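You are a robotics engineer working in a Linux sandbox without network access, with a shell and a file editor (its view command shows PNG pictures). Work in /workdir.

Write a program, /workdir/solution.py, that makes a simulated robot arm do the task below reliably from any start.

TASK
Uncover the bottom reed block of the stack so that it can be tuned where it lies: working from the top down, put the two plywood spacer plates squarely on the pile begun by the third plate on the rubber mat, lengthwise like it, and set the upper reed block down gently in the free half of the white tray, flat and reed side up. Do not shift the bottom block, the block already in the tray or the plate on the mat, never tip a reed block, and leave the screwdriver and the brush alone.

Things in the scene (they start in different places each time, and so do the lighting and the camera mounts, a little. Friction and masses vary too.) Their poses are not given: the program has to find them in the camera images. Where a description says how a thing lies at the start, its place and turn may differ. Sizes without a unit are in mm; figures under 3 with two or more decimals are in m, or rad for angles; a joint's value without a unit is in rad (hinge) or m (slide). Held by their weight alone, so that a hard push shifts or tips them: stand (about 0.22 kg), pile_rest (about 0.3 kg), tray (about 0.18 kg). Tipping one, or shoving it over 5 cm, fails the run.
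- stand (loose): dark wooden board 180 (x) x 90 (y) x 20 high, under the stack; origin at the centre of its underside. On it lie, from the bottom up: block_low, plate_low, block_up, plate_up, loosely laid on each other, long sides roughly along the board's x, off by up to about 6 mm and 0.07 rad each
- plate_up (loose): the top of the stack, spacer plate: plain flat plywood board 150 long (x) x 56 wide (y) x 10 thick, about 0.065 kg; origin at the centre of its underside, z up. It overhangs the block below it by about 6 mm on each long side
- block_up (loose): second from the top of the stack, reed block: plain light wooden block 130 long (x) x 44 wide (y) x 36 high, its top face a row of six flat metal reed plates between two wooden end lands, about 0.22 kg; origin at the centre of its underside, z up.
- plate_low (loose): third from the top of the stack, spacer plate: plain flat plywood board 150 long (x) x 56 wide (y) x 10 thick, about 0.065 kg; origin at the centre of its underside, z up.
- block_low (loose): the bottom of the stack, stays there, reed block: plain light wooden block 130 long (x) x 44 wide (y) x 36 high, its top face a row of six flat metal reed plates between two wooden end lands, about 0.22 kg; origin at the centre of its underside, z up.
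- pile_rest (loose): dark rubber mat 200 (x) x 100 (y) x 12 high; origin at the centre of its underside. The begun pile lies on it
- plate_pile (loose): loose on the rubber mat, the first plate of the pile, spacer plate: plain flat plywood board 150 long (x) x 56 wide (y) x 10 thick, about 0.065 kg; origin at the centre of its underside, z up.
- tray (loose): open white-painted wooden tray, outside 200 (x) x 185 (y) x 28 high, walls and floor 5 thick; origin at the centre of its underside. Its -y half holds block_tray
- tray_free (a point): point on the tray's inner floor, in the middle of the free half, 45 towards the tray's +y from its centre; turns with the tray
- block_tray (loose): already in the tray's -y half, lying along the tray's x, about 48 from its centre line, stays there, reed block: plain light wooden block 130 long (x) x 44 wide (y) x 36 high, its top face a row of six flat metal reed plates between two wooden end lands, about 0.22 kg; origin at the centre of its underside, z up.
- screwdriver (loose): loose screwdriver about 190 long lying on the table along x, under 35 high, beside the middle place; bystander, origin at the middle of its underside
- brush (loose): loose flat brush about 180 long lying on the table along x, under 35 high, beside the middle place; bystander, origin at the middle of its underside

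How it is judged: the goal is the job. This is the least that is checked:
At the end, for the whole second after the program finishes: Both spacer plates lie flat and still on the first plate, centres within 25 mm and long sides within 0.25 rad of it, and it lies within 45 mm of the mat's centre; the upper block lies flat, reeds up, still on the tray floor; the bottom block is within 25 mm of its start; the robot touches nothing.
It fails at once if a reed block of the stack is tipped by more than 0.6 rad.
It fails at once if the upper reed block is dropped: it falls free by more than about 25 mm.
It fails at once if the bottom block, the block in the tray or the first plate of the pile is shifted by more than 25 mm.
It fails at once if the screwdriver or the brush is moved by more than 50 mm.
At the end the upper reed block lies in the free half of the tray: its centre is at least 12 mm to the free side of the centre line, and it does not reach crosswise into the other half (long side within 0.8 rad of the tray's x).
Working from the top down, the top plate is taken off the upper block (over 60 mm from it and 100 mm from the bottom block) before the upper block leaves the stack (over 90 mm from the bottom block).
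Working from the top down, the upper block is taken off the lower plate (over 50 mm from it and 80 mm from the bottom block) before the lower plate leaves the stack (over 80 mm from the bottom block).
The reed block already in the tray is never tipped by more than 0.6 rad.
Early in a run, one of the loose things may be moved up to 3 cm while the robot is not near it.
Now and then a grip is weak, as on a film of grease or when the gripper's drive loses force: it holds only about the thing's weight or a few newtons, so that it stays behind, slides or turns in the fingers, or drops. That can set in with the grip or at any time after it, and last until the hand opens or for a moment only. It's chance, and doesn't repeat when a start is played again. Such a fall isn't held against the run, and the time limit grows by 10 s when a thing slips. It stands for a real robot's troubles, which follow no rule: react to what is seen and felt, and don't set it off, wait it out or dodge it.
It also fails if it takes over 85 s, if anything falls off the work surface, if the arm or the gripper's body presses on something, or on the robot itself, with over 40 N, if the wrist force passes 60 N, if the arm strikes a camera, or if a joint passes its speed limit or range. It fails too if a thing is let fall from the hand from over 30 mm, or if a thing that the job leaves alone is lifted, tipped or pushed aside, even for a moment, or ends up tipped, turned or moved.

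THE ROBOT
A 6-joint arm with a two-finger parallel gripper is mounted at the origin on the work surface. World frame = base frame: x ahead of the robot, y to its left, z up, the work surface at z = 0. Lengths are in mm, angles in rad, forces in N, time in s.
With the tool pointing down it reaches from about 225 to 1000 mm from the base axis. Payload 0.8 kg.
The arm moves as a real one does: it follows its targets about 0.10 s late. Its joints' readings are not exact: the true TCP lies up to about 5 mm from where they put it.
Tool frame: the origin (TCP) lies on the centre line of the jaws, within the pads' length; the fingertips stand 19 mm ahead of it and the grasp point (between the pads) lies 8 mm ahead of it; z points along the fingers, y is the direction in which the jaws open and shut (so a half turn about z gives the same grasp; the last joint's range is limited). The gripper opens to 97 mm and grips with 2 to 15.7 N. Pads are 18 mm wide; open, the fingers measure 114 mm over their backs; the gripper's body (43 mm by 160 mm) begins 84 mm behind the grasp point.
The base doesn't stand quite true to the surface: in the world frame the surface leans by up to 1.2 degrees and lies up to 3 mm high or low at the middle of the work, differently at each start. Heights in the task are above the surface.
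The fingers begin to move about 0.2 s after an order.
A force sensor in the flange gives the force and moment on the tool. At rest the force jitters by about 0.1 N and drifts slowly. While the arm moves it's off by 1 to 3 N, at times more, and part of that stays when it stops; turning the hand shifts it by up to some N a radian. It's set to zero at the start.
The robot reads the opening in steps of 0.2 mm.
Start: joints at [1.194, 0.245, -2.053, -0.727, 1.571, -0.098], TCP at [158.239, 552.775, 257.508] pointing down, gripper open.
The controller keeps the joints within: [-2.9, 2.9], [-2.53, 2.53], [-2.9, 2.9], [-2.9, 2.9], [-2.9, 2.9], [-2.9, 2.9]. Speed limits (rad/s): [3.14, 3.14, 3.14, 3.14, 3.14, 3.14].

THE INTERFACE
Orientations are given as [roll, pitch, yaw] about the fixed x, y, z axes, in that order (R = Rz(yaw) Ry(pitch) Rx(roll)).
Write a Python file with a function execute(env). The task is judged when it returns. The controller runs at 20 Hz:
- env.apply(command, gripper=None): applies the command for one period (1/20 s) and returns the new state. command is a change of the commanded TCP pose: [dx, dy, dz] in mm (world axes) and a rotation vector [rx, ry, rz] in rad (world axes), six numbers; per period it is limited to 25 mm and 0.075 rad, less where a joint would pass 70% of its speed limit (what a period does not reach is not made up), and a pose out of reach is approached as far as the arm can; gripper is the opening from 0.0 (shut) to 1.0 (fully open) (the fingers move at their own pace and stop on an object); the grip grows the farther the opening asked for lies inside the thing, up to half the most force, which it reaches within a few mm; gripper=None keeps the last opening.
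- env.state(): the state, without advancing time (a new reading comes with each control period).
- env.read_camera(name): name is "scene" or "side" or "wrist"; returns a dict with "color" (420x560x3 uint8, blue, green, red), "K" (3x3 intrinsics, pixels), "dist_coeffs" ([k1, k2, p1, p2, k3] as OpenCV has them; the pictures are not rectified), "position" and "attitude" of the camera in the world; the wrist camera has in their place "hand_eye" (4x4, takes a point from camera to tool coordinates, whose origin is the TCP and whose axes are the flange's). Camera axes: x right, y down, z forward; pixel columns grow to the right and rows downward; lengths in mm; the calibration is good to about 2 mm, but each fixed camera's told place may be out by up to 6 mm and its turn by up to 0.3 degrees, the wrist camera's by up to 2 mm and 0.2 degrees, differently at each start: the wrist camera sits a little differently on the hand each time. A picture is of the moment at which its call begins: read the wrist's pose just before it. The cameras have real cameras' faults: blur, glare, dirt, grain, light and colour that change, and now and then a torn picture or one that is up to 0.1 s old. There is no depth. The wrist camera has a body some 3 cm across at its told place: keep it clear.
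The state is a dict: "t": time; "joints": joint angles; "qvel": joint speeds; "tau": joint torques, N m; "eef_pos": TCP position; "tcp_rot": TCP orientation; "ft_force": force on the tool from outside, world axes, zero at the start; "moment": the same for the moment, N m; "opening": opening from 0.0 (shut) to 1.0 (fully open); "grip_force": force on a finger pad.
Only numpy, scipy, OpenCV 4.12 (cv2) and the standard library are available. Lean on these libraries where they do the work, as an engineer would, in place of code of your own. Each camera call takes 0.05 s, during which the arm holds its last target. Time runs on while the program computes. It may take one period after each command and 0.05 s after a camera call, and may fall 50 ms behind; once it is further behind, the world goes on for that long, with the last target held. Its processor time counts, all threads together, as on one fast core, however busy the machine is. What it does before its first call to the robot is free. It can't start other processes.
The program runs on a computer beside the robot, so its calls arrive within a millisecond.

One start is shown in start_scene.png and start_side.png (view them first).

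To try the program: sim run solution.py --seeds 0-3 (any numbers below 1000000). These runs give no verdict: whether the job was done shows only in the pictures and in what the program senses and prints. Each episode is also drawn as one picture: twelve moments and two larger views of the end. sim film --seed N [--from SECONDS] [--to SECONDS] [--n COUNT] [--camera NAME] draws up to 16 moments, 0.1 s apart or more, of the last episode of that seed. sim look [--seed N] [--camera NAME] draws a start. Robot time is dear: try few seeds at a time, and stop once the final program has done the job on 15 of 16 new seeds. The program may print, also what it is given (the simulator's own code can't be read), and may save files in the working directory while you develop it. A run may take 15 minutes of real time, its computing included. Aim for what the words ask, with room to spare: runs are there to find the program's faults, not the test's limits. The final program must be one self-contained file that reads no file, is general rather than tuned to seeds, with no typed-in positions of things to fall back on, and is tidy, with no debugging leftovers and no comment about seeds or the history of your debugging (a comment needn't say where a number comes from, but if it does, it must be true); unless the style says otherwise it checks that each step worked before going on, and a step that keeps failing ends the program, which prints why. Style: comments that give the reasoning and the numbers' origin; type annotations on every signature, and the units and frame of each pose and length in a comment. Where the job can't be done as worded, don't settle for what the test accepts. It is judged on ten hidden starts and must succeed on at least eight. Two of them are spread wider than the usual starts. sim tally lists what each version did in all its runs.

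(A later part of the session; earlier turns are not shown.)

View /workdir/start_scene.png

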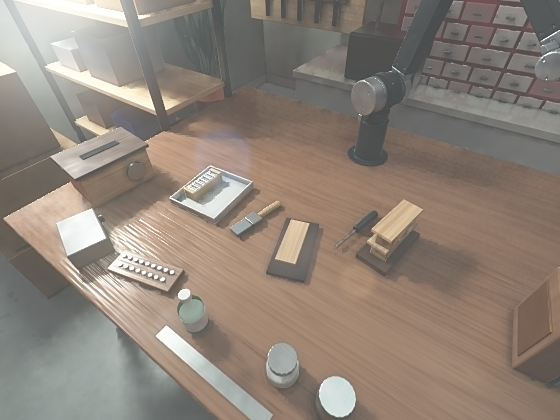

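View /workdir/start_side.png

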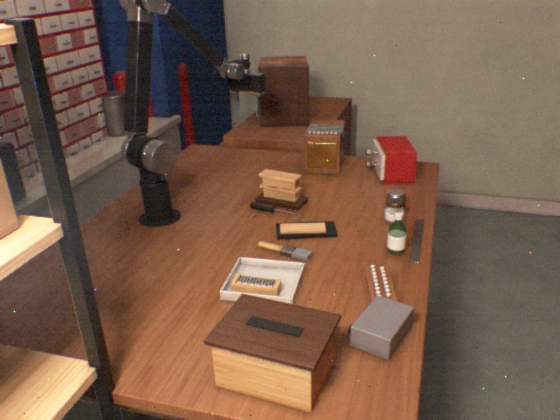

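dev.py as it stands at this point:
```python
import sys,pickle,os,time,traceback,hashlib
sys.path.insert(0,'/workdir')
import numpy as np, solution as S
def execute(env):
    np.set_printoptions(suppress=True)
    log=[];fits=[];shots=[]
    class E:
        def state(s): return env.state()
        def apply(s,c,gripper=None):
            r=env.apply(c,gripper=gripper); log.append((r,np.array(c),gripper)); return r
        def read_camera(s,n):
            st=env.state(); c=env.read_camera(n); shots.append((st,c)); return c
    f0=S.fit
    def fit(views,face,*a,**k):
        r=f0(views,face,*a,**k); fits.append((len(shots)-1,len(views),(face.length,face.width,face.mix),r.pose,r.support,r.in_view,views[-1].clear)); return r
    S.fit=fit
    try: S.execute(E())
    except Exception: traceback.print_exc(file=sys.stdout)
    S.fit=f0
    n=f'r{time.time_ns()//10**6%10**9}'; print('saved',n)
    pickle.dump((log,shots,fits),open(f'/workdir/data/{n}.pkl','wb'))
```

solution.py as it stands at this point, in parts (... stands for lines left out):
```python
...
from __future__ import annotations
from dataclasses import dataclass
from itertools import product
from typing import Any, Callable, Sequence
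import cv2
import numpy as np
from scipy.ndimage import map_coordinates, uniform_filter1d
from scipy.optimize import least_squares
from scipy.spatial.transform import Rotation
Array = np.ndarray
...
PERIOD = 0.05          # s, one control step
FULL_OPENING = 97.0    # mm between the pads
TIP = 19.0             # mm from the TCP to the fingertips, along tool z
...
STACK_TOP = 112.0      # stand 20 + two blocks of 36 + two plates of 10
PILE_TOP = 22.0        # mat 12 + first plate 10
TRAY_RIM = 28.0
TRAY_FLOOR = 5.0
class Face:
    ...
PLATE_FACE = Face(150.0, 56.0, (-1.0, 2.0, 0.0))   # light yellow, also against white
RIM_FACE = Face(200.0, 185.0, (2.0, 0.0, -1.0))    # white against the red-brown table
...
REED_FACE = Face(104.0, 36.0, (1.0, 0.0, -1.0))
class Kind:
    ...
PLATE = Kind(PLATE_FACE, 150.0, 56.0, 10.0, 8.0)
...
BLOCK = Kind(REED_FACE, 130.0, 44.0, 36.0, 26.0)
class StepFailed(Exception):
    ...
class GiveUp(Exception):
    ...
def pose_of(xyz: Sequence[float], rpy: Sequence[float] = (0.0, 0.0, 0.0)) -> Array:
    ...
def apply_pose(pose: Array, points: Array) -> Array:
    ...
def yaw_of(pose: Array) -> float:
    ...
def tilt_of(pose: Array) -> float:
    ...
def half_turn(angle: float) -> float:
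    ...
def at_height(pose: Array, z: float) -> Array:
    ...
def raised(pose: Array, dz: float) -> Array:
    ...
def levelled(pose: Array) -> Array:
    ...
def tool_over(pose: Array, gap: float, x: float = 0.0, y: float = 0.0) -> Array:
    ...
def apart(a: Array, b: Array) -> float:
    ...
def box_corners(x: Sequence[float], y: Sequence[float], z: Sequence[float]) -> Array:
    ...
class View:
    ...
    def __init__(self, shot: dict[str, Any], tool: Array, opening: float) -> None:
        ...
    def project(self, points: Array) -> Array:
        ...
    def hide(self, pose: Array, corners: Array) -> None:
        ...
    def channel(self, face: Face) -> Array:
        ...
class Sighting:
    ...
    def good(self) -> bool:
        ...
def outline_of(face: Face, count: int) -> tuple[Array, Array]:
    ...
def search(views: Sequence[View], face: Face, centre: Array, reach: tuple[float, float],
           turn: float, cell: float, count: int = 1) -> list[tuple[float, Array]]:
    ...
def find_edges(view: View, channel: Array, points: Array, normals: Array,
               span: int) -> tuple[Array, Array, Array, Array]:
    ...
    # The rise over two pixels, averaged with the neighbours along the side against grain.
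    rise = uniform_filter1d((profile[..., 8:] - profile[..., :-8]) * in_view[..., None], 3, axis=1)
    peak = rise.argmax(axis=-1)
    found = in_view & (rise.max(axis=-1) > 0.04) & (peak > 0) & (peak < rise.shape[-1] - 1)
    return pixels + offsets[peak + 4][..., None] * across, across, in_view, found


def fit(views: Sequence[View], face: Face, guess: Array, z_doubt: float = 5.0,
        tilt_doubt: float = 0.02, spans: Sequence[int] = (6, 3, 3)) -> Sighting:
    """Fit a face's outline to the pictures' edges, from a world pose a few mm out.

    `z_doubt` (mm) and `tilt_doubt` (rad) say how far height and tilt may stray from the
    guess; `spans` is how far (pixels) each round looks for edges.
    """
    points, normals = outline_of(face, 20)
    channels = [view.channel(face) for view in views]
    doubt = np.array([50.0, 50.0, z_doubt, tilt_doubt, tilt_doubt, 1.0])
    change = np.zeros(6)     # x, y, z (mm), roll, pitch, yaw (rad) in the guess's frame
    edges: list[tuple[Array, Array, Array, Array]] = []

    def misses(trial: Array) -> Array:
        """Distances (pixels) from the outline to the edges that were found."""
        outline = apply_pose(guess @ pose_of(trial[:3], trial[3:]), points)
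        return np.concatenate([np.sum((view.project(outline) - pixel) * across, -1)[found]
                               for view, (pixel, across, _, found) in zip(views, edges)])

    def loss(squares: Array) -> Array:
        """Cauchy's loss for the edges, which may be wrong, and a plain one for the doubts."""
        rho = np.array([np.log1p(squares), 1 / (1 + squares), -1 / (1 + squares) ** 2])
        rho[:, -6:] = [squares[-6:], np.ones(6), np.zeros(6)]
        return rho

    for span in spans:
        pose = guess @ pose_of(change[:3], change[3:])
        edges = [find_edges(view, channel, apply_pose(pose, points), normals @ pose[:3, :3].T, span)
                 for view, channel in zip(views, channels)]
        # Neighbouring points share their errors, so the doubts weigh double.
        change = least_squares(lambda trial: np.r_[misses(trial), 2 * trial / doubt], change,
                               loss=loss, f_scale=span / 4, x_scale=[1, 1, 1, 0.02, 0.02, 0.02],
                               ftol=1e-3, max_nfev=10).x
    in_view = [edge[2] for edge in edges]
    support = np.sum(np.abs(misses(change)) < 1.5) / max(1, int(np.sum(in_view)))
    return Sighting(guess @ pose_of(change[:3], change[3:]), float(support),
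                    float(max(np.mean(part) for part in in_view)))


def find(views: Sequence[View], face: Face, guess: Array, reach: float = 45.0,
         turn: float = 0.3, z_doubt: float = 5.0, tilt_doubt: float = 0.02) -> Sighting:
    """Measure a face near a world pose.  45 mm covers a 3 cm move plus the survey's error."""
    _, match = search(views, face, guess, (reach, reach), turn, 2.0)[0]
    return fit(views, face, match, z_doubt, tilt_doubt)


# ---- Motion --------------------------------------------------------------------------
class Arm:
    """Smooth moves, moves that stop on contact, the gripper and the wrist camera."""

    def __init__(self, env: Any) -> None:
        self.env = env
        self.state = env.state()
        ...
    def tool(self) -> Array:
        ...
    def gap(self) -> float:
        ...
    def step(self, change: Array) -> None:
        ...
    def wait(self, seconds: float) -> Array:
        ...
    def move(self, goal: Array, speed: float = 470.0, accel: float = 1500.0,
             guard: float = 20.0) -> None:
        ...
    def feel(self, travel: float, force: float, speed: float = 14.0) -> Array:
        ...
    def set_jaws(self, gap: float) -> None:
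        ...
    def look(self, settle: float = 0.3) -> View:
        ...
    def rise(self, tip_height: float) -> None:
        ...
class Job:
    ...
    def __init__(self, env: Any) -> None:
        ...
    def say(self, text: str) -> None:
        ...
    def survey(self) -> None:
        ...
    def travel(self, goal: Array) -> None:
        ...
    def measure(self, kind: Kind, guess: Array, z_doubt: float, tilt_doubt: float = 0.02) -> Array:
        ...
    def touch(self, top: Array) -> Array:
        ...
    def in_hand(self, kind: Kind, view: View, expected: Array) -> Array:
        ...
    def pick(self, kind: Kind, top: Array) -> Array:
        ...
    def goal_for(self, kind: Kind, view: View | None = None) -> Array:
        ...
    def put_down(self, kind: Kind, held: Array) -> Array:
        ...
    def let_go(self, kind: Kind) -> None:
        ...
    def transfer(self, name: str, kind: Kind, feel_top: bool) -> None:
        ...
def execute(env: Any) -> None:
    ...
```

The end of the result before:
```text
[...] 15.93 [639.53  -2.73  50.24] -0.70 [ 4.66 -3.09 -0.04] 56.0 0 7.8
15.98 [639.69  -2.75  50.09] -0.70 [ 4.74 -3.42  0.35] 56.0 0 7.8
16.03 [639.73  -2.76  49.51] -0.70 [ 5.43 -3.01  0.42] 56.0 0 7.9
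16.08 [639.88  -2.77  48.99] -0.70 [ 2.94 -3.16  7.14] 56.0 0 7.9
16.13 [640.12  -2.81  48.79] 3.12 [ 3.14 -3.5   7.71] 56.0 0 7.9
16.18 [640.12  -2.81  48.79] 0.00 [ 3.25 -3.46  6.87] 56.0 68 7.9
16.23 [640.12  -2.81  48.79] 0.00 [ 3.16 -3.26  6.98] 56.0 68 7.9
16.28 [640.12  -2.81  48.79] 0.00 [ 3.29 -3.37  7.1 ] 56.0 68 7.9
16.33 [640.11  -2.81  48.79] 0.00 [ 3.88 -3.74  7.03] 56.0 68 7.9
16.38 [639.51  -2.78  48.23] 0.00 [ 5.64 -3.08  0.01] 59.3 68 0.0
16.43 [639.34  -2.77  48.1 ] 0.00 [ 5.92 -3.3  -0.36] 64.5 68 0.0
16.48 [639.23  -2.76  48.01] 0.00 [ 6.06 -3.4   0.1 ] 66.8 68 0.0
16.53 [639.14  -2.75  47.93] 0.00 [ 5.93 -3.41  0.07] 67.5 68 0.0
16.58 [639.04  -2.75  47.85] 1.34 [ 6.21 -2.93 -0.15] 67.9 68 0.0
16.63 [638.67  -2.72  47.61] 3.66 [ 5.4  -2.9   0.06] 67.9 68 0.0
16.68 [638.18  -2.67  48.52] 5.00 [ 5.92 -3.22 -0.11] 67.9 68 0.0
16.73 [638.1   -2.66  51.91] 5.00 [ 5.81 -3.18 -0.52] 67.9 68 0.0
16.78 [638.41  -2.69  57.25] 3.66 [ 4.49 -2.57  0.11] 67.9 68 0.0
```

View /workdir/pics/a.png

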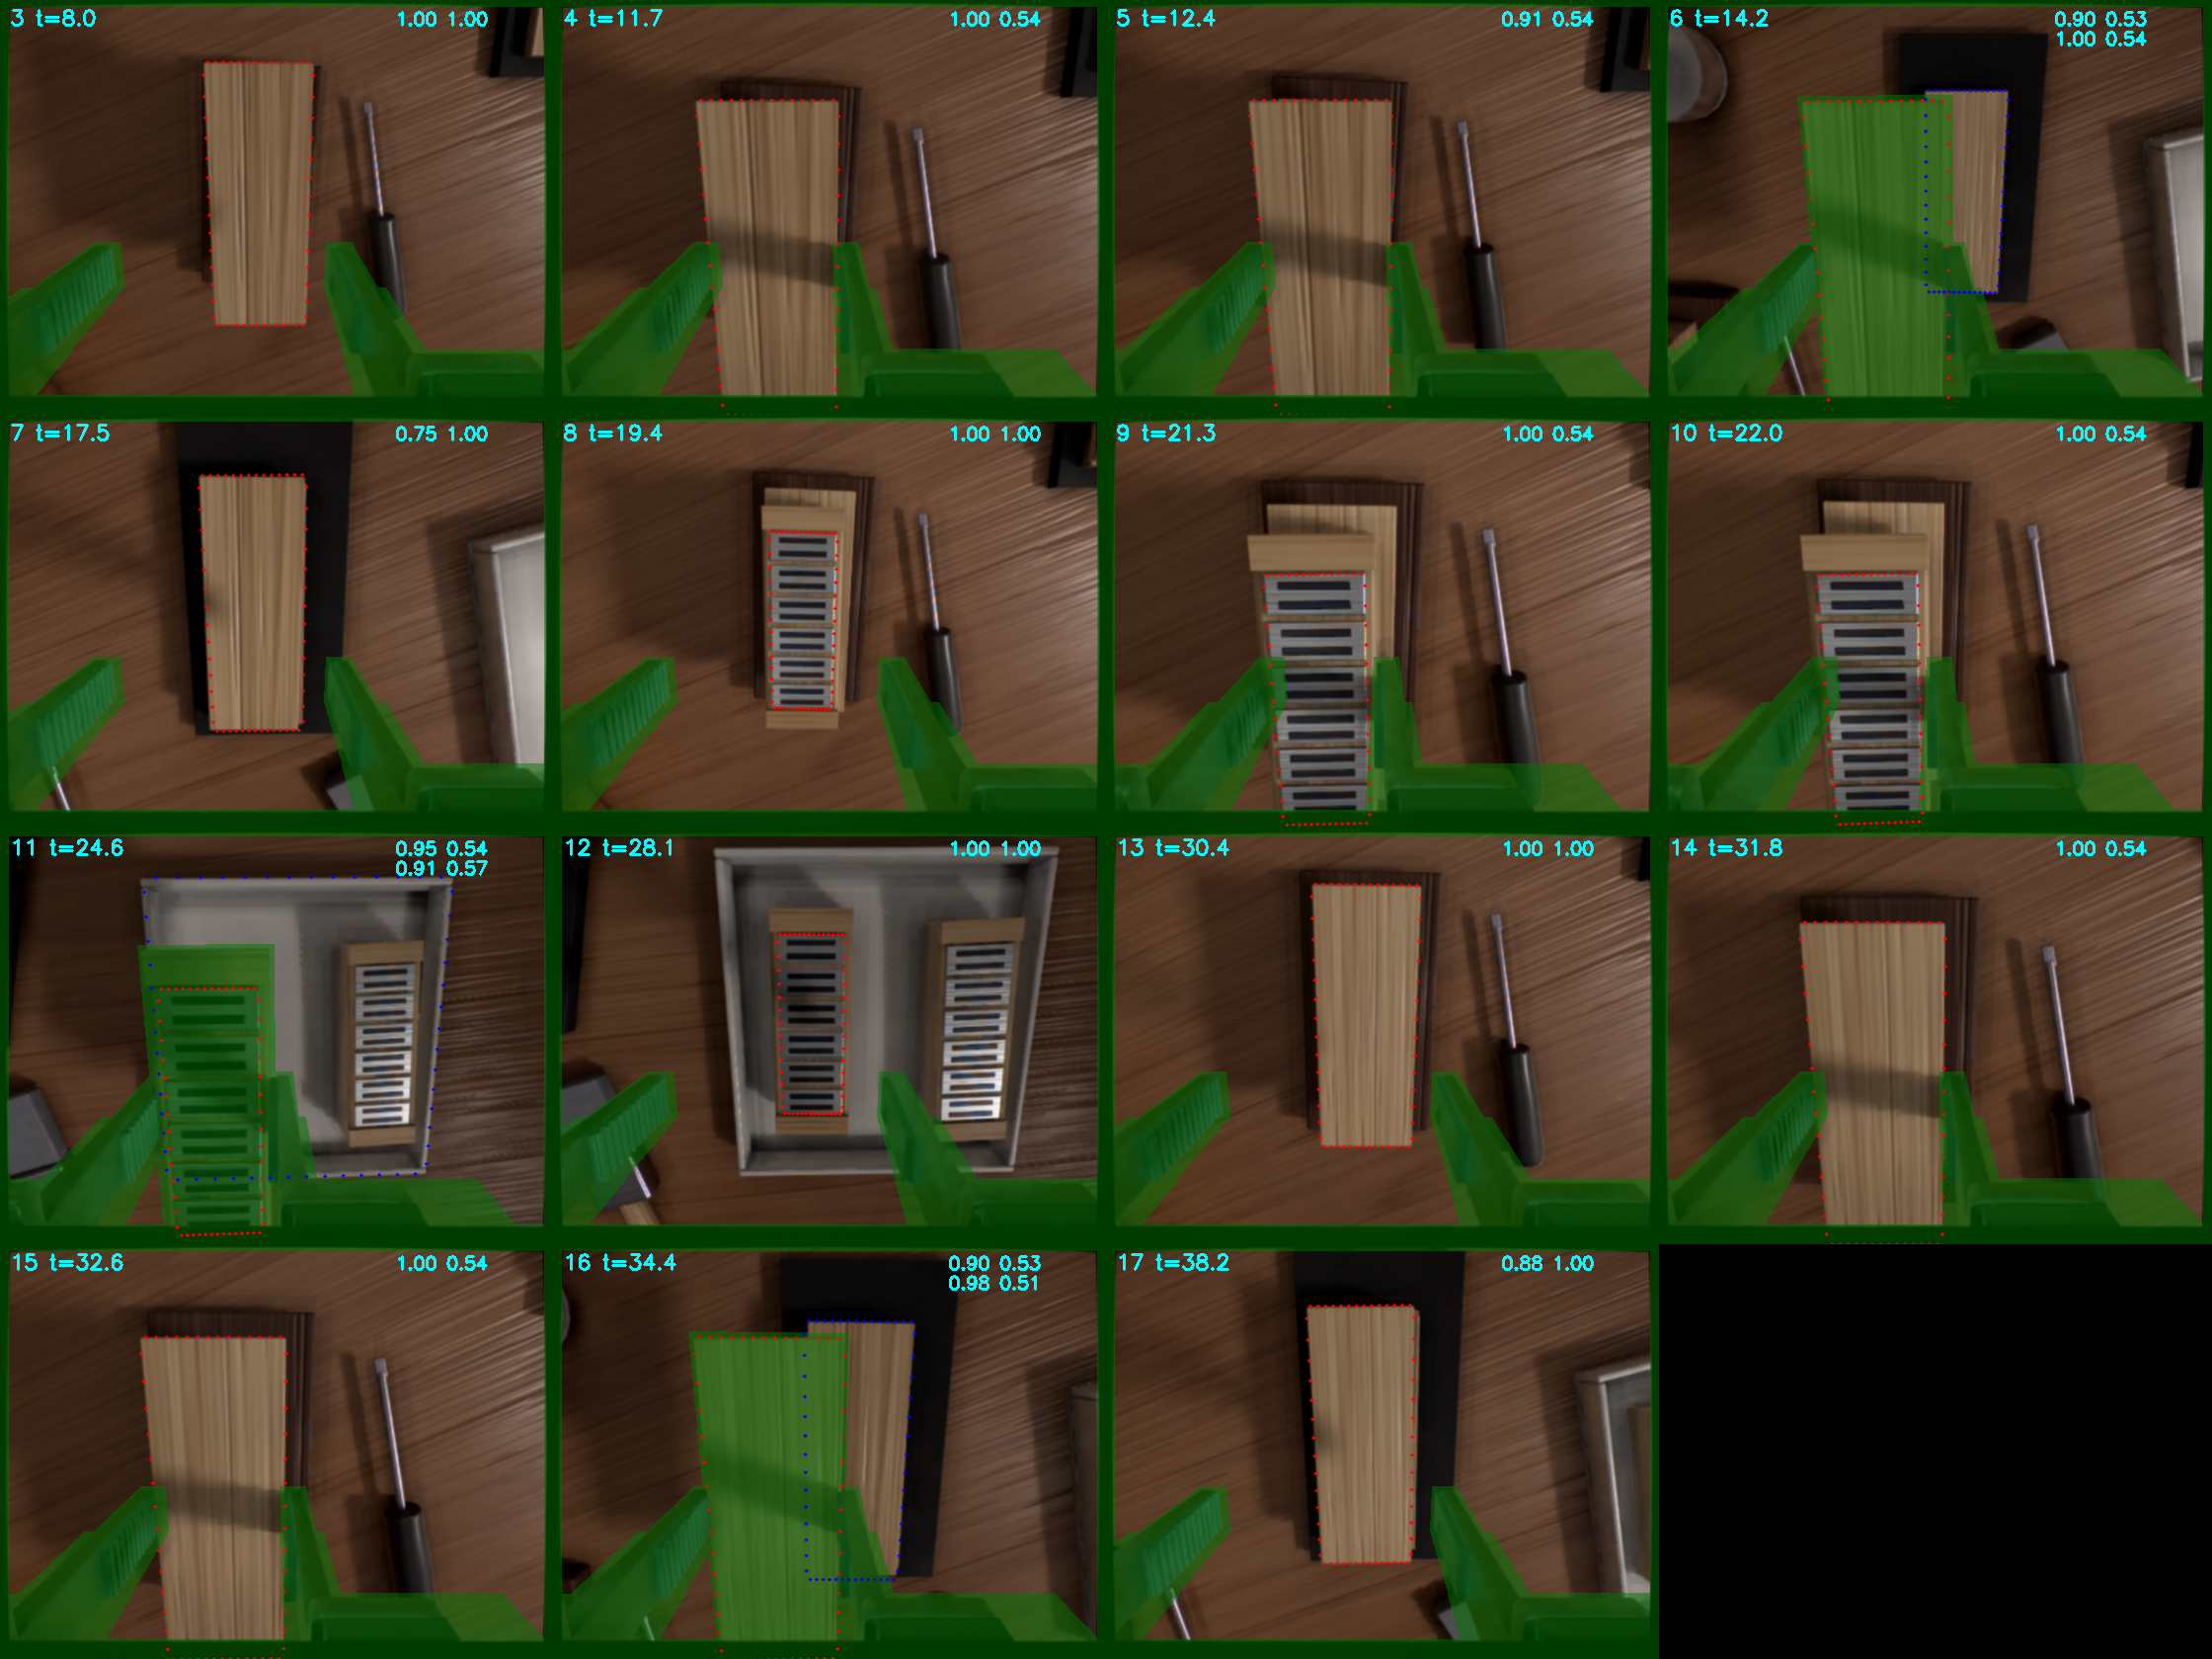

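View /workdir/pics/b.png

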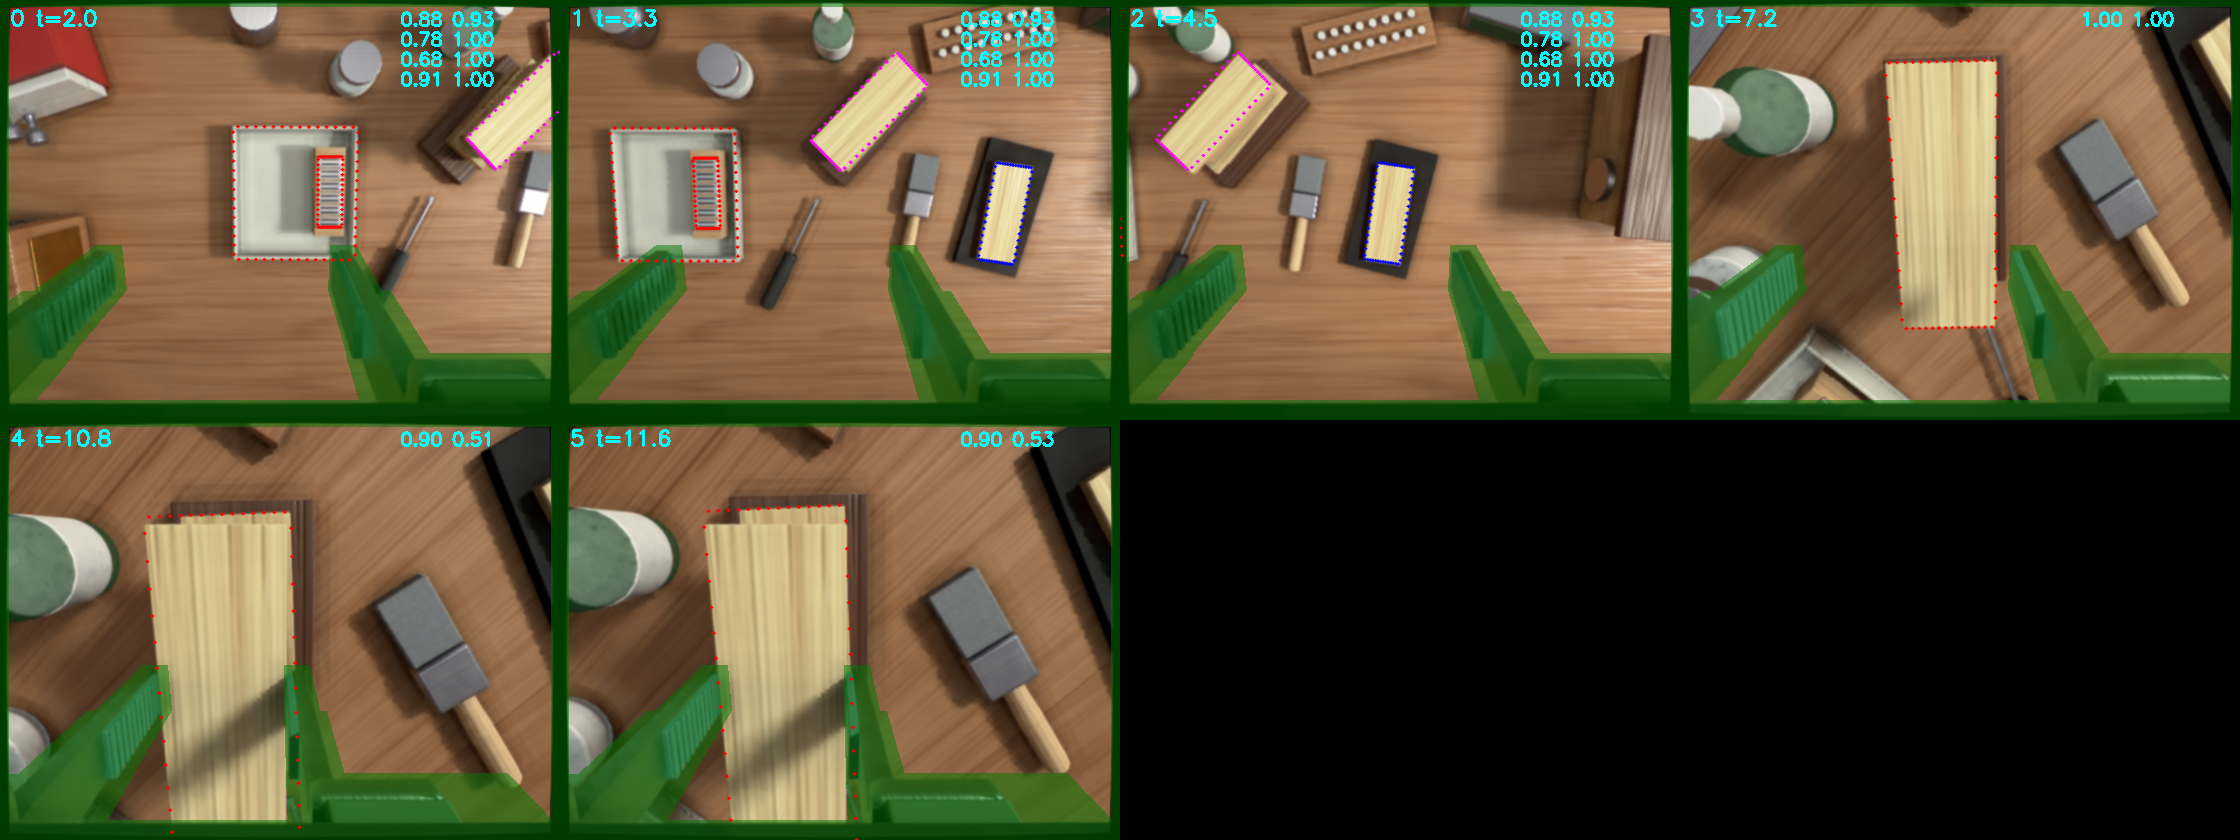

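```bash
cd /workdir; python3 - <<'E'
s=open('solution.py').read()
s=s[:s.index("# ---- Motion ---")]
s=s.replace('''def fit(views: Sequence[View], face: Face, guess: Array, z_doubt: float = 5.0,
        tilt_doubt: float = 0.02, spans: Sequence[int] = (6, 3, 3)) -> Sighting:''','''def lying(z_doubt: float, tilt_doubt: float = 0.02) -> Array:
    """Doubts for `fit` about a thing lying anywhere; the table leans up to 0.02 rad."""
    return np.array([50.0, 50.0, z_doubt, tilt_doubt, tilt_doubt, 1.0])


def fit(views: Sequence[View], face: Face, guess: Array, doubt: Array,
        spans: Sequence[int] = (6, 3, 3)) -> Sighting:''')
s=s.replace('''    `z_doubt` (mm) and `tilt_doubt` (rad) say how far height and tilt may stray from the
    guess; `spans` is how far (pixels) each round looks for edges.''','''    `doubt` says how far x, y, z (mm) and roll, pitch, yaw (rad) may stray, in the guess's
    frame; `spans` is how far (pixels) each round looks for edges.''')
s=s.replace("    doubt = np.array([50.0, 50.0, z_doubt, tilt_doubt, tilt_doubt, 1.0])\n","")
s=s[:s.index("def find(views")]
s+='''def find(views: Sequence[View], face: Face, guess: Array, doubt: Array,
         reach: float = 45.0) -> Sighting:
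    """Measure a face near a world pose.  45 mm covers a 3 cm move plus the survey's error."""
    _, match = search(views, face, guess, (reach, reach), 0.3, 2.0)[0]
    return fit(views, face, match, doubt)


# ---- Motion --------------------------------------------------------------------------
class Arm:
    """Smooth moves, moves that stop on contact, the gripper and the wrist camera."""

    def __init__(self, env: Any) -> None:
        self.env = env
        self.state = env.state()
        self.target = self.tool()            # commanded TCP pose, world
        self.jaws = FULL_OPENING             # commanded gap, mm
        self.held_gap: float | None = None   # gap (mm) at which a thing was gripped

    def tool(self) -> Array:
        """The measured TCP pose, world."""
        return pose_of(self.state["eef_pos"], self.state["tcp_rot"])

    def gap(self) -> float:
        """The measured gap between the pads, mm."""
        return float(self.state["opening"]) * FULL_OPENING

    def step(self, change: Array) -> None:
        """Shift (mm) and turn (rotation vector) the target, world axes, for one period."""
        self.state = self.env.apply(change, gripper=self.jaws / FULL_OPENING)
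        self.target[:3, 3] += change[:3]
        self.target[:3, :3] = Rotation.from_rotvec(change[3:]).as_matrix() @ self.target[:3, :3]
        if self.held_gap is not None and self.gap() < self.held_gap - 6:
            self.held_gap = None
            raise StepFailed("it slipped out of the fingers")

    def wait(self, seconds: float) -> Array:
        """Hold still; returns the mean force (N, world axes) of the last 0.15 s."""
        forces = []
        for _ in range(round(seconds / PERIOD)):
            self.step(np.zeros(6))
            forces.append(self.state["ft_force"])
        return np.mean(forces[-3:], axis=0)

    def arrive(self) -> None:
        """Wait out the last 2 or 3 mm, which friction in the joints holds back."""
        for _ in range(20):
            if np.linalg.norm(self.state["eef_pos"] - self.target[:3, 3]) < 0.7:
                return
            self.step(np.zeros(6))

    def move(self, goal: Array, speed: float = 470.0, accel: float = 1500.0,
             guard: float = 15.0) -> None:
        """Go straight to a world pose with a half-cosine profile (peak mm/s and mm/s^2).

        It stops if the push against the fingertips grows by more than `guard` N.
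        """
        shift = goal[:3, 3] - self.target[:3, 3]
        turn = Rotation.from_matrix(goal[:3, :3] @ self.target[:3, :3].T).as_rotvec()
        # A radian counts as 340 mm, which keeps the turn under the controller's 1.5 rad/s.
        way = max(np.linalg.norm(shift), 340 * np.linalg.norm(turn))
        if way < 0.05:
            return
        seconds = max(np.pi / 2 * way / speed, np.pi * np.sqrt(way / 2 / accel))
        progress = (1 - np.cos(np.linspace(0, np.pi, int(np.ceil(seconds / PERIOD)) + 1))) / 2
        before = self.state["ft_force"].copy()
        for share in np.diff(progress):
            self.step(share * np.r_[shift, turn])
            if (before - self.state["ft_force"]) @ self.target[:3, 2] > guard:
                self.halt()
                raise StepFailed("the hand ran into something")

    def halt(self) -> None:
        """Take back the target's lead over the arm, before it turns into pressure."""
        lead = self.target[:3, 3] - self.state["eef_pos"]
        self.step(np.r_[-lead * min(1.0, 24 / max(np.linalg.norm(lead), 1e-6)), 0, 0, 0])

    def feel(self, way: Array, force: float, speed: float = 14.0) -> Array | None:
        """Creep (mm/s) along `way` (mm, world axes) until pushed back with `force` N.

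        Returns the TCP's world pose at contact, or None if the whole way was free.
        """
        rest = self.wait(0.25)
        length = float(np.linalg.norm(way))
        steps = int(np.ceil(length / speed / PERIOD))
        for count in range(steps + 10):     # and half a second for the arm to catch up
            self.step(np.r_[way / steps * (count < steps), 0, 0, 0])
            if (rest - self.state["ft_force"]) @ way / length > force:
                contact = self.tool()
                self.halt()
                return contact
        return None

    def set_jaws(self, gap: float) -> None:
        """Order a gap (mm) and wait until the fingers are there or have stopped."""
        self.jaws = gap
        gaps = []
        for _ in range(40):
            self.step(np.zeros(6))
            gaps.append(self.gap())
            # They only start after 0.2 s, so standing still means nothing before 0.4 s.
            if abs(gaps[-1] - gap) < 1 or (len(gaps) >= 8 and np.ptp(gaps[-4:]) < 0.3):
                return

    def look(self, settle: float = 0.3) -> View:
        """A wrist picture, after `settle` s: the arm lags 0.1 s and a picture may, too."""
        self.wait(settle)
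        self.state = self.env.state()
        return View(self.env.read_camera("wrist"), self.tool(), self.gap())


# ---- The job -------------------------------------------------------------------------
class Job:
    """What is known about the table, and the steps that change it."""

    def __init__(self, env: Any) -> None:
        self.arm = Arm(env)
        # World poses, filled in by the survey and kept up to date by later looks.
        self.stack = np.eye(4)        # top face of whatever is uppermost on the stack
        self.pile = np.eye(4)         # top face of the pile's uppermost plate
        self.tray = np.eye(4)         # the rim, with +y towards the free half
        # How much higher (mm) the fingertips find a face than the camera does.
        self.felt_above_seen = 0.0

    def say(self, text: str) -> None:
        """Print a line of the log."""
        print(f"{self.arm.state['t']:5.1f} s  {text}")

    # -- Looking --
    def survey(self) -> None:
        """Find tray, pile and stack in three overlapping pictures from above."""
        views = []
        for y in (270.0, 0.0, -270.0):
            # Between them these show the table from about x = 250 to 880 mm, y = +-650 mm.
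            self.arm.move(pose_of((570.0, y, 440.0), (np.pi, -0.15, 0.0)))
            views.append(self.arm.look(0.25))
        found: list[Array] = []
        # The most distinct first: parts of it could pass for the things that follow.
        for name, face, z in (("tray", RIM_FACE, TRAY_RIM), ("pile", PLATE_FACE, PILE_TOP),
                              ("stack", PLATE_FACE, STACK_TOP)):
            matches = search(views, face, pose_of((570, 0, z)), (280, 520), np.pi / 2, 4.0, 12)
            fresh = [pose for score, pose in matches
                     if score > 0.4 and all(apart(pose, other) > 110 for other in found)]
            if not fresh:
                raise StepFailed(f"the {name} is not to be seen")
            found.append(levelled(fit(views, face, fresh[0], lying(3.0)).pose))
            self.say(f"{name} at {found[-1][:3, 3].round()} mm, turned {yaw_of(found[-1]):.2f}")
        self.tray, self.pile, self.stack = found
        reeds = find(views, REED_FACE, self.in_tray(0.0), lying(3.0), reach=65.0)
        side = (np.linalg.inv(self.tray) @ reeds.pose)[1, 3]
        if abs(side) < 20:
            raise StepFailed("can't tell which half of the tray is free")
        if side > 0:
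            self.tray = self.tray @ pose_of((0, 0, 0), (0, 0, np.pi))

    def in_tray(self, y: float) -> Array:
        """World pose of a block lying along the tray, y mm from its centre line."""
        return levelled(self.tray @ pose_of((0, y, TRAY_FLOOR + BLOCK.height - TRAY_RIM)))

    def travel(self, goal: Array) -> None:
        """Take the empty hand to a world pose, clear above the stack if it is far."""
        arm = self.arm
        if apart(arm.target, goal) > 40:
            clear = self.stack[2, 3] + 30 + TIP     # TCP height, mm
            arm.move(at_height(arm.target, max(arm.target[2, 3], clear)))
            arm.move(at_height(goal, max(goal[2, 3], clear)))
        arm.move(goal)

    def measure(self, kind: Kind, guess: Array, doubt: Array) -> Array:
        """World pose of a thing near `guess`, seen from straight above with an empty hand."""
        self.arm.jaws = FULL_OPENING
        for attempt in range(3):
            # This puts the camera over the face, so no side face shows, with both ends in
            # view and the fingers beside it.  A retry looks from farther off.
            self.travel(tool_over(levelled(guess), 50 + 20 * attempt, -18, 14))
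            seen = find([self.arm.look()], kind.face, guess, doubt)
            if seen.good():
                if apart(seen.pose, guess) < 15 or attempt == 2:
                    return seen.pose
                guess = seen.pose
        raise StepFailed("it is not where it should be")

    def hunt(self, kind: Kind, near: Array, others: Sequence[Array]) -> Array:
        """World pose of a thing lost around `near`, lying at any height and slant.

        `others` are the world poses of things that look the same and must be left alone.
        """
        self.arm.jaws = FULL_OPENING
        views = []
        for y in (-45.0, 45.0):     # two pictures 90 mm apart give the height
            self.travel(tool_over(at_height(levelled(near), 0.0), 215.0, -15.0, 23.0 + y))
            views.append(self.arm.look())
        sightings = []
        for z in np.arange(kind.height, self.stack[2, 3] + kind.height + 25, 20.0):
            centre = at_height(levelled(near), z)
            for view in views:
                for score, match in search([view], kind.face, centre, (110, 150), np.pi / 2, 4.0, 3):
                    if score > 0.3:
                        rough = fit([view], kind.face, match, lying(20.0, 0.3), (10, 5)).pose
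                        sightings.append(fit(views, kind.face, rough, lying(20.0, 0.3), (8, 4, 3)))
        for seen in sorted(sightings, key=lambda seen: -seen.support):
            known = any(apart(seen.pose, other) < 20 and abs(seen.pose[2, 3] - other[2, 3]) < 6
                        for other in others)
            if seen.support > 0.6 and seen.in_view > 0.6 and not known:
                self.say(f"found it at {seen.pose[:3, 3].round()} mm, slanting {tilt_of(seen.pose):.2f}")
                return seen.pose
        raise StepFailed("it is nowhere to be seen")

    def slip(self, kind: Kind, view: View, gripped: Array) -> Array:
        """How the held thing has moved, in its own frame, from its pose `gripped` (tool).

        Flat pads only let it sink and swing about the jaws' axis.  Allowing no more keeps
        the fit off the like-coloured wood that shows behind it.
        """
        doubt = np.array([0.7, 0.1, 10.0, 0.003, 0.2, 0.002])
        best = Sighting(view.tool @ gripped, 0.0, 0.0)
        for sink, swing in product((0.0, 10.0), (0.0, -0.15, 0.15, -0.3, 0.3, -0.5, 0.5)):
            guess = view.tool @ gripped @ pose_of((0, 0, -sink), (0, swing, 0))
            seen = fit([view], kind.face, guess, doubt, (8, 4, 3))
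            if seen.support > best.support + 0.1:
                best = seen
            if best.support > 0.65:
                break
        return np.linalg.inv(view.tool @ gripped) @ best.pose

    # -- Handling --
    def touch(self, top: Array) -> None:
        """Feel a top face (world pose, as seen) to learn the camera's error in height."""
        self.arm.jaws = 20.0
        self.arm.move(tool_over(top, 8.0))
        self.arm.set_jaws(20.0)
        contact = self.arm.feel(-16.0 * top[:3, 2], 3.0)
        if contact is None:
            raise StepFailed("felt nothing where its top was seen")
        self.felt_above_seen = (np.linalg.inv(top) @ contact)[2, 3] - TIP
        self.say(f"felt the top {self.felt_above_seen:+.1f} mm from where it was seen")
        self.arm.move(tool_over(top, 8.0))

    def pick(self, kind: Kind, top: Array) -> Array:
        """Grip a thing (world pose, as seen) and lift it a little; returns its pose in the tool."""
        arm = self.arm
        arm.jaws = kind.width + 20
        arm.move(tool_over(top, 8.0))
        arm.set_jaws(kind.width + 20)
        arm.arrive()
        arm.move(tool_over(top, self.felt_above_seen - kind.depth), speed=60.0, guard=7.0)
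        arm.arrive()
        arm.set_jaws(0.0)
        if abs(arm.gap() - kind.width) > 4:
            raise StepFailed(f"the fingers shut to {arm.gap():.0f} mm")
        arm.held_gap = arm.gap()
        # Shutting centres the thing, which may shift and turn it a little, sideways only.
        view = arm.look(0.05)
        centred = fit([view], kind.face, top, np.array([0.7, 2.0, 0.5, 0.003, 0.005, 0.015]))
        gripped = np.linalg.inv(view.tool) @ centred.pose
        arm.move(raised(arm.target, 15.0), accel=400.0)
        slip = self.slip(kind, arm.look(), gripped)
        self.say(f"gripped {gripped[:3, 3].round(1)} {centred.support:.2f}; slip {slip[2, 3]:.1f} mm, {tilt_of(slip):.3f} rad")
        if slip[2, 3] < -3 or tilt_of(slip) > 0.08:
            # Put it back while it is still over the place that it came from.
            arm.feel(np.array([0.0, 0.0, -15.0]), 4.0, speed=20.0)
            raise StepFailed("it slides in the fingers")
        return gripped

    def goal_for(self, kind: Kind) -> Array:
        """World pose that the thing should end in."""
        # 42 mm out, not the half's middle at 45: more room for the finger at the wall.
        return levelled(raised(self.pile, PLATE.height)) if kind is PLATE else self.in_tray(42.0)

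    def carry(self, kind: Kind, gripped: Array) -> Array:
        """Bring the held thing near its place and measure that anew; returns its pose in the tool."""
        arm = self.arm
        grip = np.linalg.inv(gripped)
        # Low, so that a fall is short, but 25 mm above pile and tray block (up to 42 mm).
        lane = max((arm.target @ gripped)[2, 3], 67.0 + kind.height)
        arm.move(at_height(arm.target @ gripped, lane) @ grip, accel=700.0)
        # A held plate would hide the pile from straight above, so it waits to one side.
        aside = pose_of((-10.0, 42.0 if kind is PLATE else 0.0, 0.0))
        face, known = (PLATE_FACE, self.pile) if kind is PLATE else (RIM_FACE, self.tray)
        for attempt in range(3):
            arm.move(at_height(self.goal_for(kind) @ aside, lane + 25 * attempt) @ grip, accel=900.0)
            view = arm.look()
            slip = self.slip(kind, view, gripped)
            # Less than this is the fit's own scatter.
            held = gripped @ slip if slip[2, 3] < -2 or tilt_of(slip) > 0.05 else gripped
            x, y = kind.length / 2 + 2, kind.width / 2 + 1.5
            view.hide(view.tool @ held, box_corners((-x, x), (-y, y), (0, -kind.height)))
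            seen = find([view], face, known, lying(3.0))
            self.say(f"slip {slip[2, 3]:.1f} mm, {tilt_of(slip):.3f}; place {seen.pose[:3, 3].round(1)} {seen.support:.2f} {seen.in_view:.2f}")
            if seen.good():
                if kind is PLATE:
                    self.pile = seen.pose
                else:
                    self.tray = seen.pose
                return held
        raise GiveUp("the place to put it is not to be seen")

    def put_down(self, kind: Kind, held: Array) -> Array:
        """Lower the held thing (pose in the tool) until it rests; returns its world pose."""
        arm = self.arm
        goal, grip = self.goal_for(kind), np.linalg.inv(held)
        # Line up first where a block's underside still clears the tray's rim.
        arm.move(raised(goal, 35.0) @ grip, accel=900.0)
        arm.move(raised(goal, 9.0) @ grip, accel=600.0, guard=8.0)
        # More than the thing's weight (up to 2.2 N), so it then stands on its own.
        contact = arm.feel(np.array([0.0, 0.0, -24.0]), 3.0 if kind is PLATE else 4.0)
        if contact is None:
            raise StepFailed("felt nothing under it")
        self.say(f"down {(contact @ held)[2, 3] - goal[2, 3]:.1f}")
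        self.let_go(kind)
        return at_height(goal, (contact @ held)[2, 3])

    def let_go(self, kind: Kind) -> None:
        """Open just enough to be free, and draw the fingers back past the top face."""
        arm = self.arm
        if arm.held_gap is not None or arm.gap() > kind.width - 6:
            arm.held_gap = None
            arm.set_jaws(max(kind.width + 12, arm.gap()))
        arm.move(arm.target @ pose_of((0, 0, -kind.depth - 20)))

    def in_place(self, kind: Kind, top: Array) -> bool:
        """Whether a thing (world pose) lies as the job asks."""
        goal = self.goal_for(kind)
        x, y, z = (np.linalg.inv(goal) @ top)[:3, 3]
        turn = abs(half_turn(yaw_of(top) - yaw_of(goal)))
        self.say(f"off by {x:.1f} {y:.1f} {z:.1f} {turn:.3f} {tilt_of(top):.3f}")
        if abs(z) > 7 or tilt_of(top) > 0.08:
            return False
        if kind is PLATE:
            return np.hypot(x, y) < 7 and turn < 0.07
        return abs(y) < 18 and turn < 0.2     # wholly in the free half

    def transfer(self, name: str, kind: Kind, feel_height: bool) -> None:
        """Move the stack's top thing to its place, going after it if it gets away."""
        arm = self.arm
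        guess: Array | None = self.stack     # where it should be; None once it is lost
        doubt, near, first = lying(5.0 if feel_height else 0.3), self.stack, True
        for _ in range(7):
            try:
                if guess is None:
                    others = [self.pile] if kind is PLATE else [self.in_tray(-48.0)]
                    others += [raised(self.stack, -depth) for depth in (0.0, 10.0, 36.0)
                               if (depth == 0.0) == False]
                    guess, doubt, feel_height = self.hunt(kind, near, others), lying(3.0, 0.1), True
                top = self.measure(kind, guess, doubt)
                if not first and self.in_place(kind, top):
                    self.say(f"{name} is in place")
                    if kind is PLATE:
                        self.pile = top
                    return
                top = levelled(top) if tilt_of(top) < 0.06 else top
                if first:
                    top = top if feel_height else at_height(top, self.stack[2, 3])
                    self.stack, first = raised(top, -kind.height), False
                if feel_height:
                    self.touch(top)
                    feel_height = False
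                guess, doubt = top, lying(2.0)
                gripped = self.pick(kind, top)
                guess = None
                guess = self.put_down(kind, self.carry(kind, gripped))
            except StepFailed as reason:
                self.say(f"{name}: {reason}")
                near, guess = arm.tool() @ pose_of((0, 0, 0), (np.pi, 0, 0)), None
                self.let_go(kind)
        raise GiveUp(f"the {name} could not be put in place")


def execute(env: Any) -> None:
    """Do the job, or print why it was given up."""
    cv2.setNumThreads(1)     # processor time counts over all threads
    job = Job(env)
    try:
        job.survey()
        job.transfer("top plate", PLATE, True)
        job.transfer("upper block", BLOCK, False)
        job.transfer("lower plate", PLATE, False)
    except (StepFailed, GiveUp) as reason:
        job.say(f"giving up: {reason}")
'''
s=s.replace('''                    others += [raised(self.stack, -depth) for depth in (0.0, 10.0, 36.0)
                               if (depth == 0.0) == False]
''','''                    # The next one of its kind is 46 mm down the stack from where it lay.
                    others.append(raised(self.stack, kind.height - 46.0))
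''')
open('solution.py','w').write(s)
E
sim run dev.py --seeds 0-4
```

```text
seed 0: ran (44.46 s, 1.06 s of it while the program computed)
  peaks (forces smoothed over 0.04 s; joint_speed as a share of its limit): {'wrist_N': 12.23, 'joint_speed': 0.3}
  printed:
      4.5 s  tray at [536.  15.  29.] mm, turned -0.19
      4.5 s  pile at [ 561. -182.   22.] mm, turned 0.10
      4.5 s  stack at [444. 376. 115.] mm, turned 0.11
     10.4 s  felt the top +0.2 mm from where it was seen
     14.1 s  gripped [-0.8 -0.3 11.6] 0.55; slip -0.4 mm, 0.013 rad
     16.2 s  slip -0.5 mm, 0.007; place [ 560.2 -183.9   22.5] 0.92 0.45
     18.6 s  down -0.0
     20.1 s  off by 0.8 0.7 4.7 0.005 0.006
     20.1 s  top plate is in place
     26.2 s  gripped [-1.  -0.1 -6.4] 1.00; slip 0.2 mm, 0.008 rad
     27.9 s  slip 0.4 mm, 0.009; place [534.6  14.9  33.7] 1.00 0.55
     30.2 s  down 1.3
     31.7 s  off by 2.2 1.5 0.4 0.003 0.010
     31.7 s  upper block is in place
     37.4 s  gripped [-0.8 -0.4 12. ] 1.00; slip 0.6 mm, 0.016 rad
     39.5 s  slip 0.2 mm, 0.015; place [ 561.4 -183.3   36.5] 1.00 0.53
     41.7 s  down 0.4
     43.1 s  off by 0.9 -0.1 1.3 0.002 0.010
     43.1 s  lower plate is in place
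    saved r218304382
seed 1: ran (45.66 s, 1.06 s of it while the program computed)
  peaks (forces smoothed over 0.04 s; joint_speed as a share of its limit): {'wrist_N': 10.24, 'joint_speed': 0.49}
  printed:
      4.5 s  tray at [635.  10.  25.] mm, turned 0.02
      4.5 s  pile at [667. 211.  21.] mm, turned -0.04
      4.5 s  stack at [ 453. -290.  115.] mm, turned 0.55
      9.0 s  felt the top -0.7 mm from where it was seen
     13.7 s  gripped [-1.3 -2.2 10.7] 0.83; slip 0.2 mm, 0.007 rad
     16.0 s  slip -0.4 mm, 0.007; place [666.5 209.1  22.2] 1.00 0.45
     18.3 s  down 1.3
     19.7 s  off by 0.9 0.7 2.1 0.002 0.003
     19.7 s  top plate is in place
     26.6 s  gripped [-0.9 -2.3 -6.9] 1.00; slip -0.5 mm, 0.008 rad
     28.5 s  slip -0.9 mm, 0.001; place [633.6   9.2  28.2] 1.00 0.55
     30.6 s  down 1.5
     32.1 s  off by 1.6 0.9 -0.0 0.005 0.008
     32.1 s  upper block is in place
     38.0 s  gripped [-0.4 -2.3 10.6] 1.00; slip 0.0 mm, 0.009 rad
     40.4 s  slip -0.4 mm, 0.013; place [667.6 209.9  33.8] 1.00 0.53
     42.9 s  down -4.4
     44.3 s  off by 0.9 0.5 -0.4 0.001 0.008
     44.3 s  lower plate is in place
    saved r218303624
seed 2: ran (42.48 s, 1.03 s of it while the program computed)
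  peaks (forces smoothed over 0.04 s; joint_speed as a share of its limit): {'wrist_N': 11.7, 'joint_speed': 0.29}
  printed:
      4.5 s  tray at [573. 347.  32.] mm, turned -0.14
      4.5 s  pile at [ 539. -202.   19.] mm, turned -0.31
      4.5 s  stack at [544. -15. 111.] mm, turned -0.02
      9.2 s  felt the top +0.7 mm from where it was seen
     13.7 s  gripped [-1.8 -0.5 12.1] 1.00; slip 0.0 mm, 0.012 rad
     14.9 s  slip -0.0 mm, 0.003; place [ 537.8 -200.4   20.1] 1.00 0.44
     17.1 s  down 2.0
     18.6 s  off by 1.3 0.4 2.4 0.006 0.004
     18.6 s  top plate is in place
     25.1 s  gripped [-0.6 -0.4 -5.8] 1.00; slip 0.2 mm, 0.001 rad
     26.9 s  slip 0.2 mm, 0.000; place [572.4 348.8  35. ] 1.00 0.55
     29.1 s  down 2.1
     30.6 s  off by 1.8 1.8 0.2 0.008 0.017
     30.6 s  upper block is in place
     36.3 s  gripped [-0.6 -0.5 11.7] 1.00; slip 0.2 mm, 0.015 rad
     37.5 s  slip -0.2 mm, 0.009; place [ 539.1 -200.4   31.7] 1.00 0.54
     39.7 s  down 0.5
     41.1 s  off by 1.3 -0.3 1.0 0.004 0.011
     41.1 s  lower plate is in place
    saved r218299874
seed 3: ran (45.66 s, 1.01 s of it while the program computed)
  peaks (forces smoothed over 0.04 s; joint_speed as a share of its limit): {'wrist_N': 13.37, 'joint_speed': 0.47}
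  printed:
      4.5 s  tray at [492.  67.  26.] mm, turned 0.01
      4.5 s  pile at [594. 408.  26.] mm, turned -0.24
      4.5 s  stack at [ 413. -216.  109.] mm, turned 0.23
      8.9 s  felt the top -0.0 mm from where it was seen
     13.7 s  gripped [-1.  -0.8 11.7] 0.83; slip 0.3 mm, 0.007 rad
     16.4 s  slip -0.1 mm, 0.004; place [594.2 406.6  26.2] 1.00 0.45
     18.6 s  down 2.3
     20.0 s  off by -0.6 1.3 2.3 0.009 0.017
     20.0 s  top plate is in place
     27.1 s  gripped [-1.1 -0.9 -6.5] 1.00; slip -0.0 mm, 0.006 rad
     28.8 s  slip 0.3 mm, 0.002; place [490.5  69.2  29. ] 1.00 0.55
     31.0 s  down 0.6
     32.5 s  off by 1.0 0.9 -1.4 0.005 0.018
     32.5 s  upper block is in place
     38.0 s  gripped [-0.6 -0.9 11.1] 0.88; slip 0.2 mm, 0.036 rad
     40.7 s  slip 0.1 mm, 0.031; place [594.1 407.8  38.5] 1.00 0.50
     42.9 s  down -0.1
     44.3 s  off by 0.9 1.2 0.4 0.001 0.017
     44.3 s  lower plate is in place
    saved r218302380
seed 4: ran (40.75 s, 1.0 s of it while the program computed)
  peaks (forces smoothed over 0.04 s; joint_speed as a share of its limit): {'wrist_N': 9.02, 'joint_speed': 0.54}
  printed:
      4.5 s  tray at [582. 221.  28.] mm, turned -0.01
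      4.5 s  pile at [ 552. -279.   24.] mm, turned -0.15
      4.5 s  stack at [690. -62. 114.] mm, turned -0.79
      8.9 s  felt the top +1.7 mm from where it was seen
     12.6 s  gripped [ 0.8 -0.7 13.4] 0.57; slip 0.1 mm, 0.003 rad
     14.2 s  slip -5.9 mm, 0.161; place [ 550.2 -278.8   23.6] 0.94 0.44
     16.6 s  down -2.1
     18.1 s  off by -1.7 0.8 3.7 0.001 0.011
     18.1 s  top plate is in place
     24.4 s  gripped [ 0.2 -0.9 -4.9] 1.00; slip -0.2 mm, 0.001 rad
     26.2 s  slip -0.1 mm, 0.003; place [581.3 220.7  29.9] 1.00 0.55
     28.4 s  down 1.0
     29.9 s  off by 1.4 1.5 -0.0 0.006 0.011
     29.9 s  upper block is in place
     34.4 s  gripped [-0.6 -0.9 13.2] 1.00; slip -0.1 mm, 0.005 rad
     35.8 s  slip -0.5 mm, 0.010; place [ 548.9 -277.9   37.5] 1.00 0.54
     38.0 s  down -0.3
     39.4 s  off by 0.8 -0.2 0.6 0.002 0.007
     39.4 s  lower plate is in place
    saved r218322758
seed 0 drawn, picture: /workdir/pics/film_14_0.png
seed 1 drawn, picture: /workdir/pics/film_14_1.png
seed 2 drawn, picture: /workdir/pics/film_14_2.png
seed 3 drawn, picture: /workdir/pics/film_14_3.png
seed 4 drawn, picture: /workdir/pics/film_14_4.png
5 run
```

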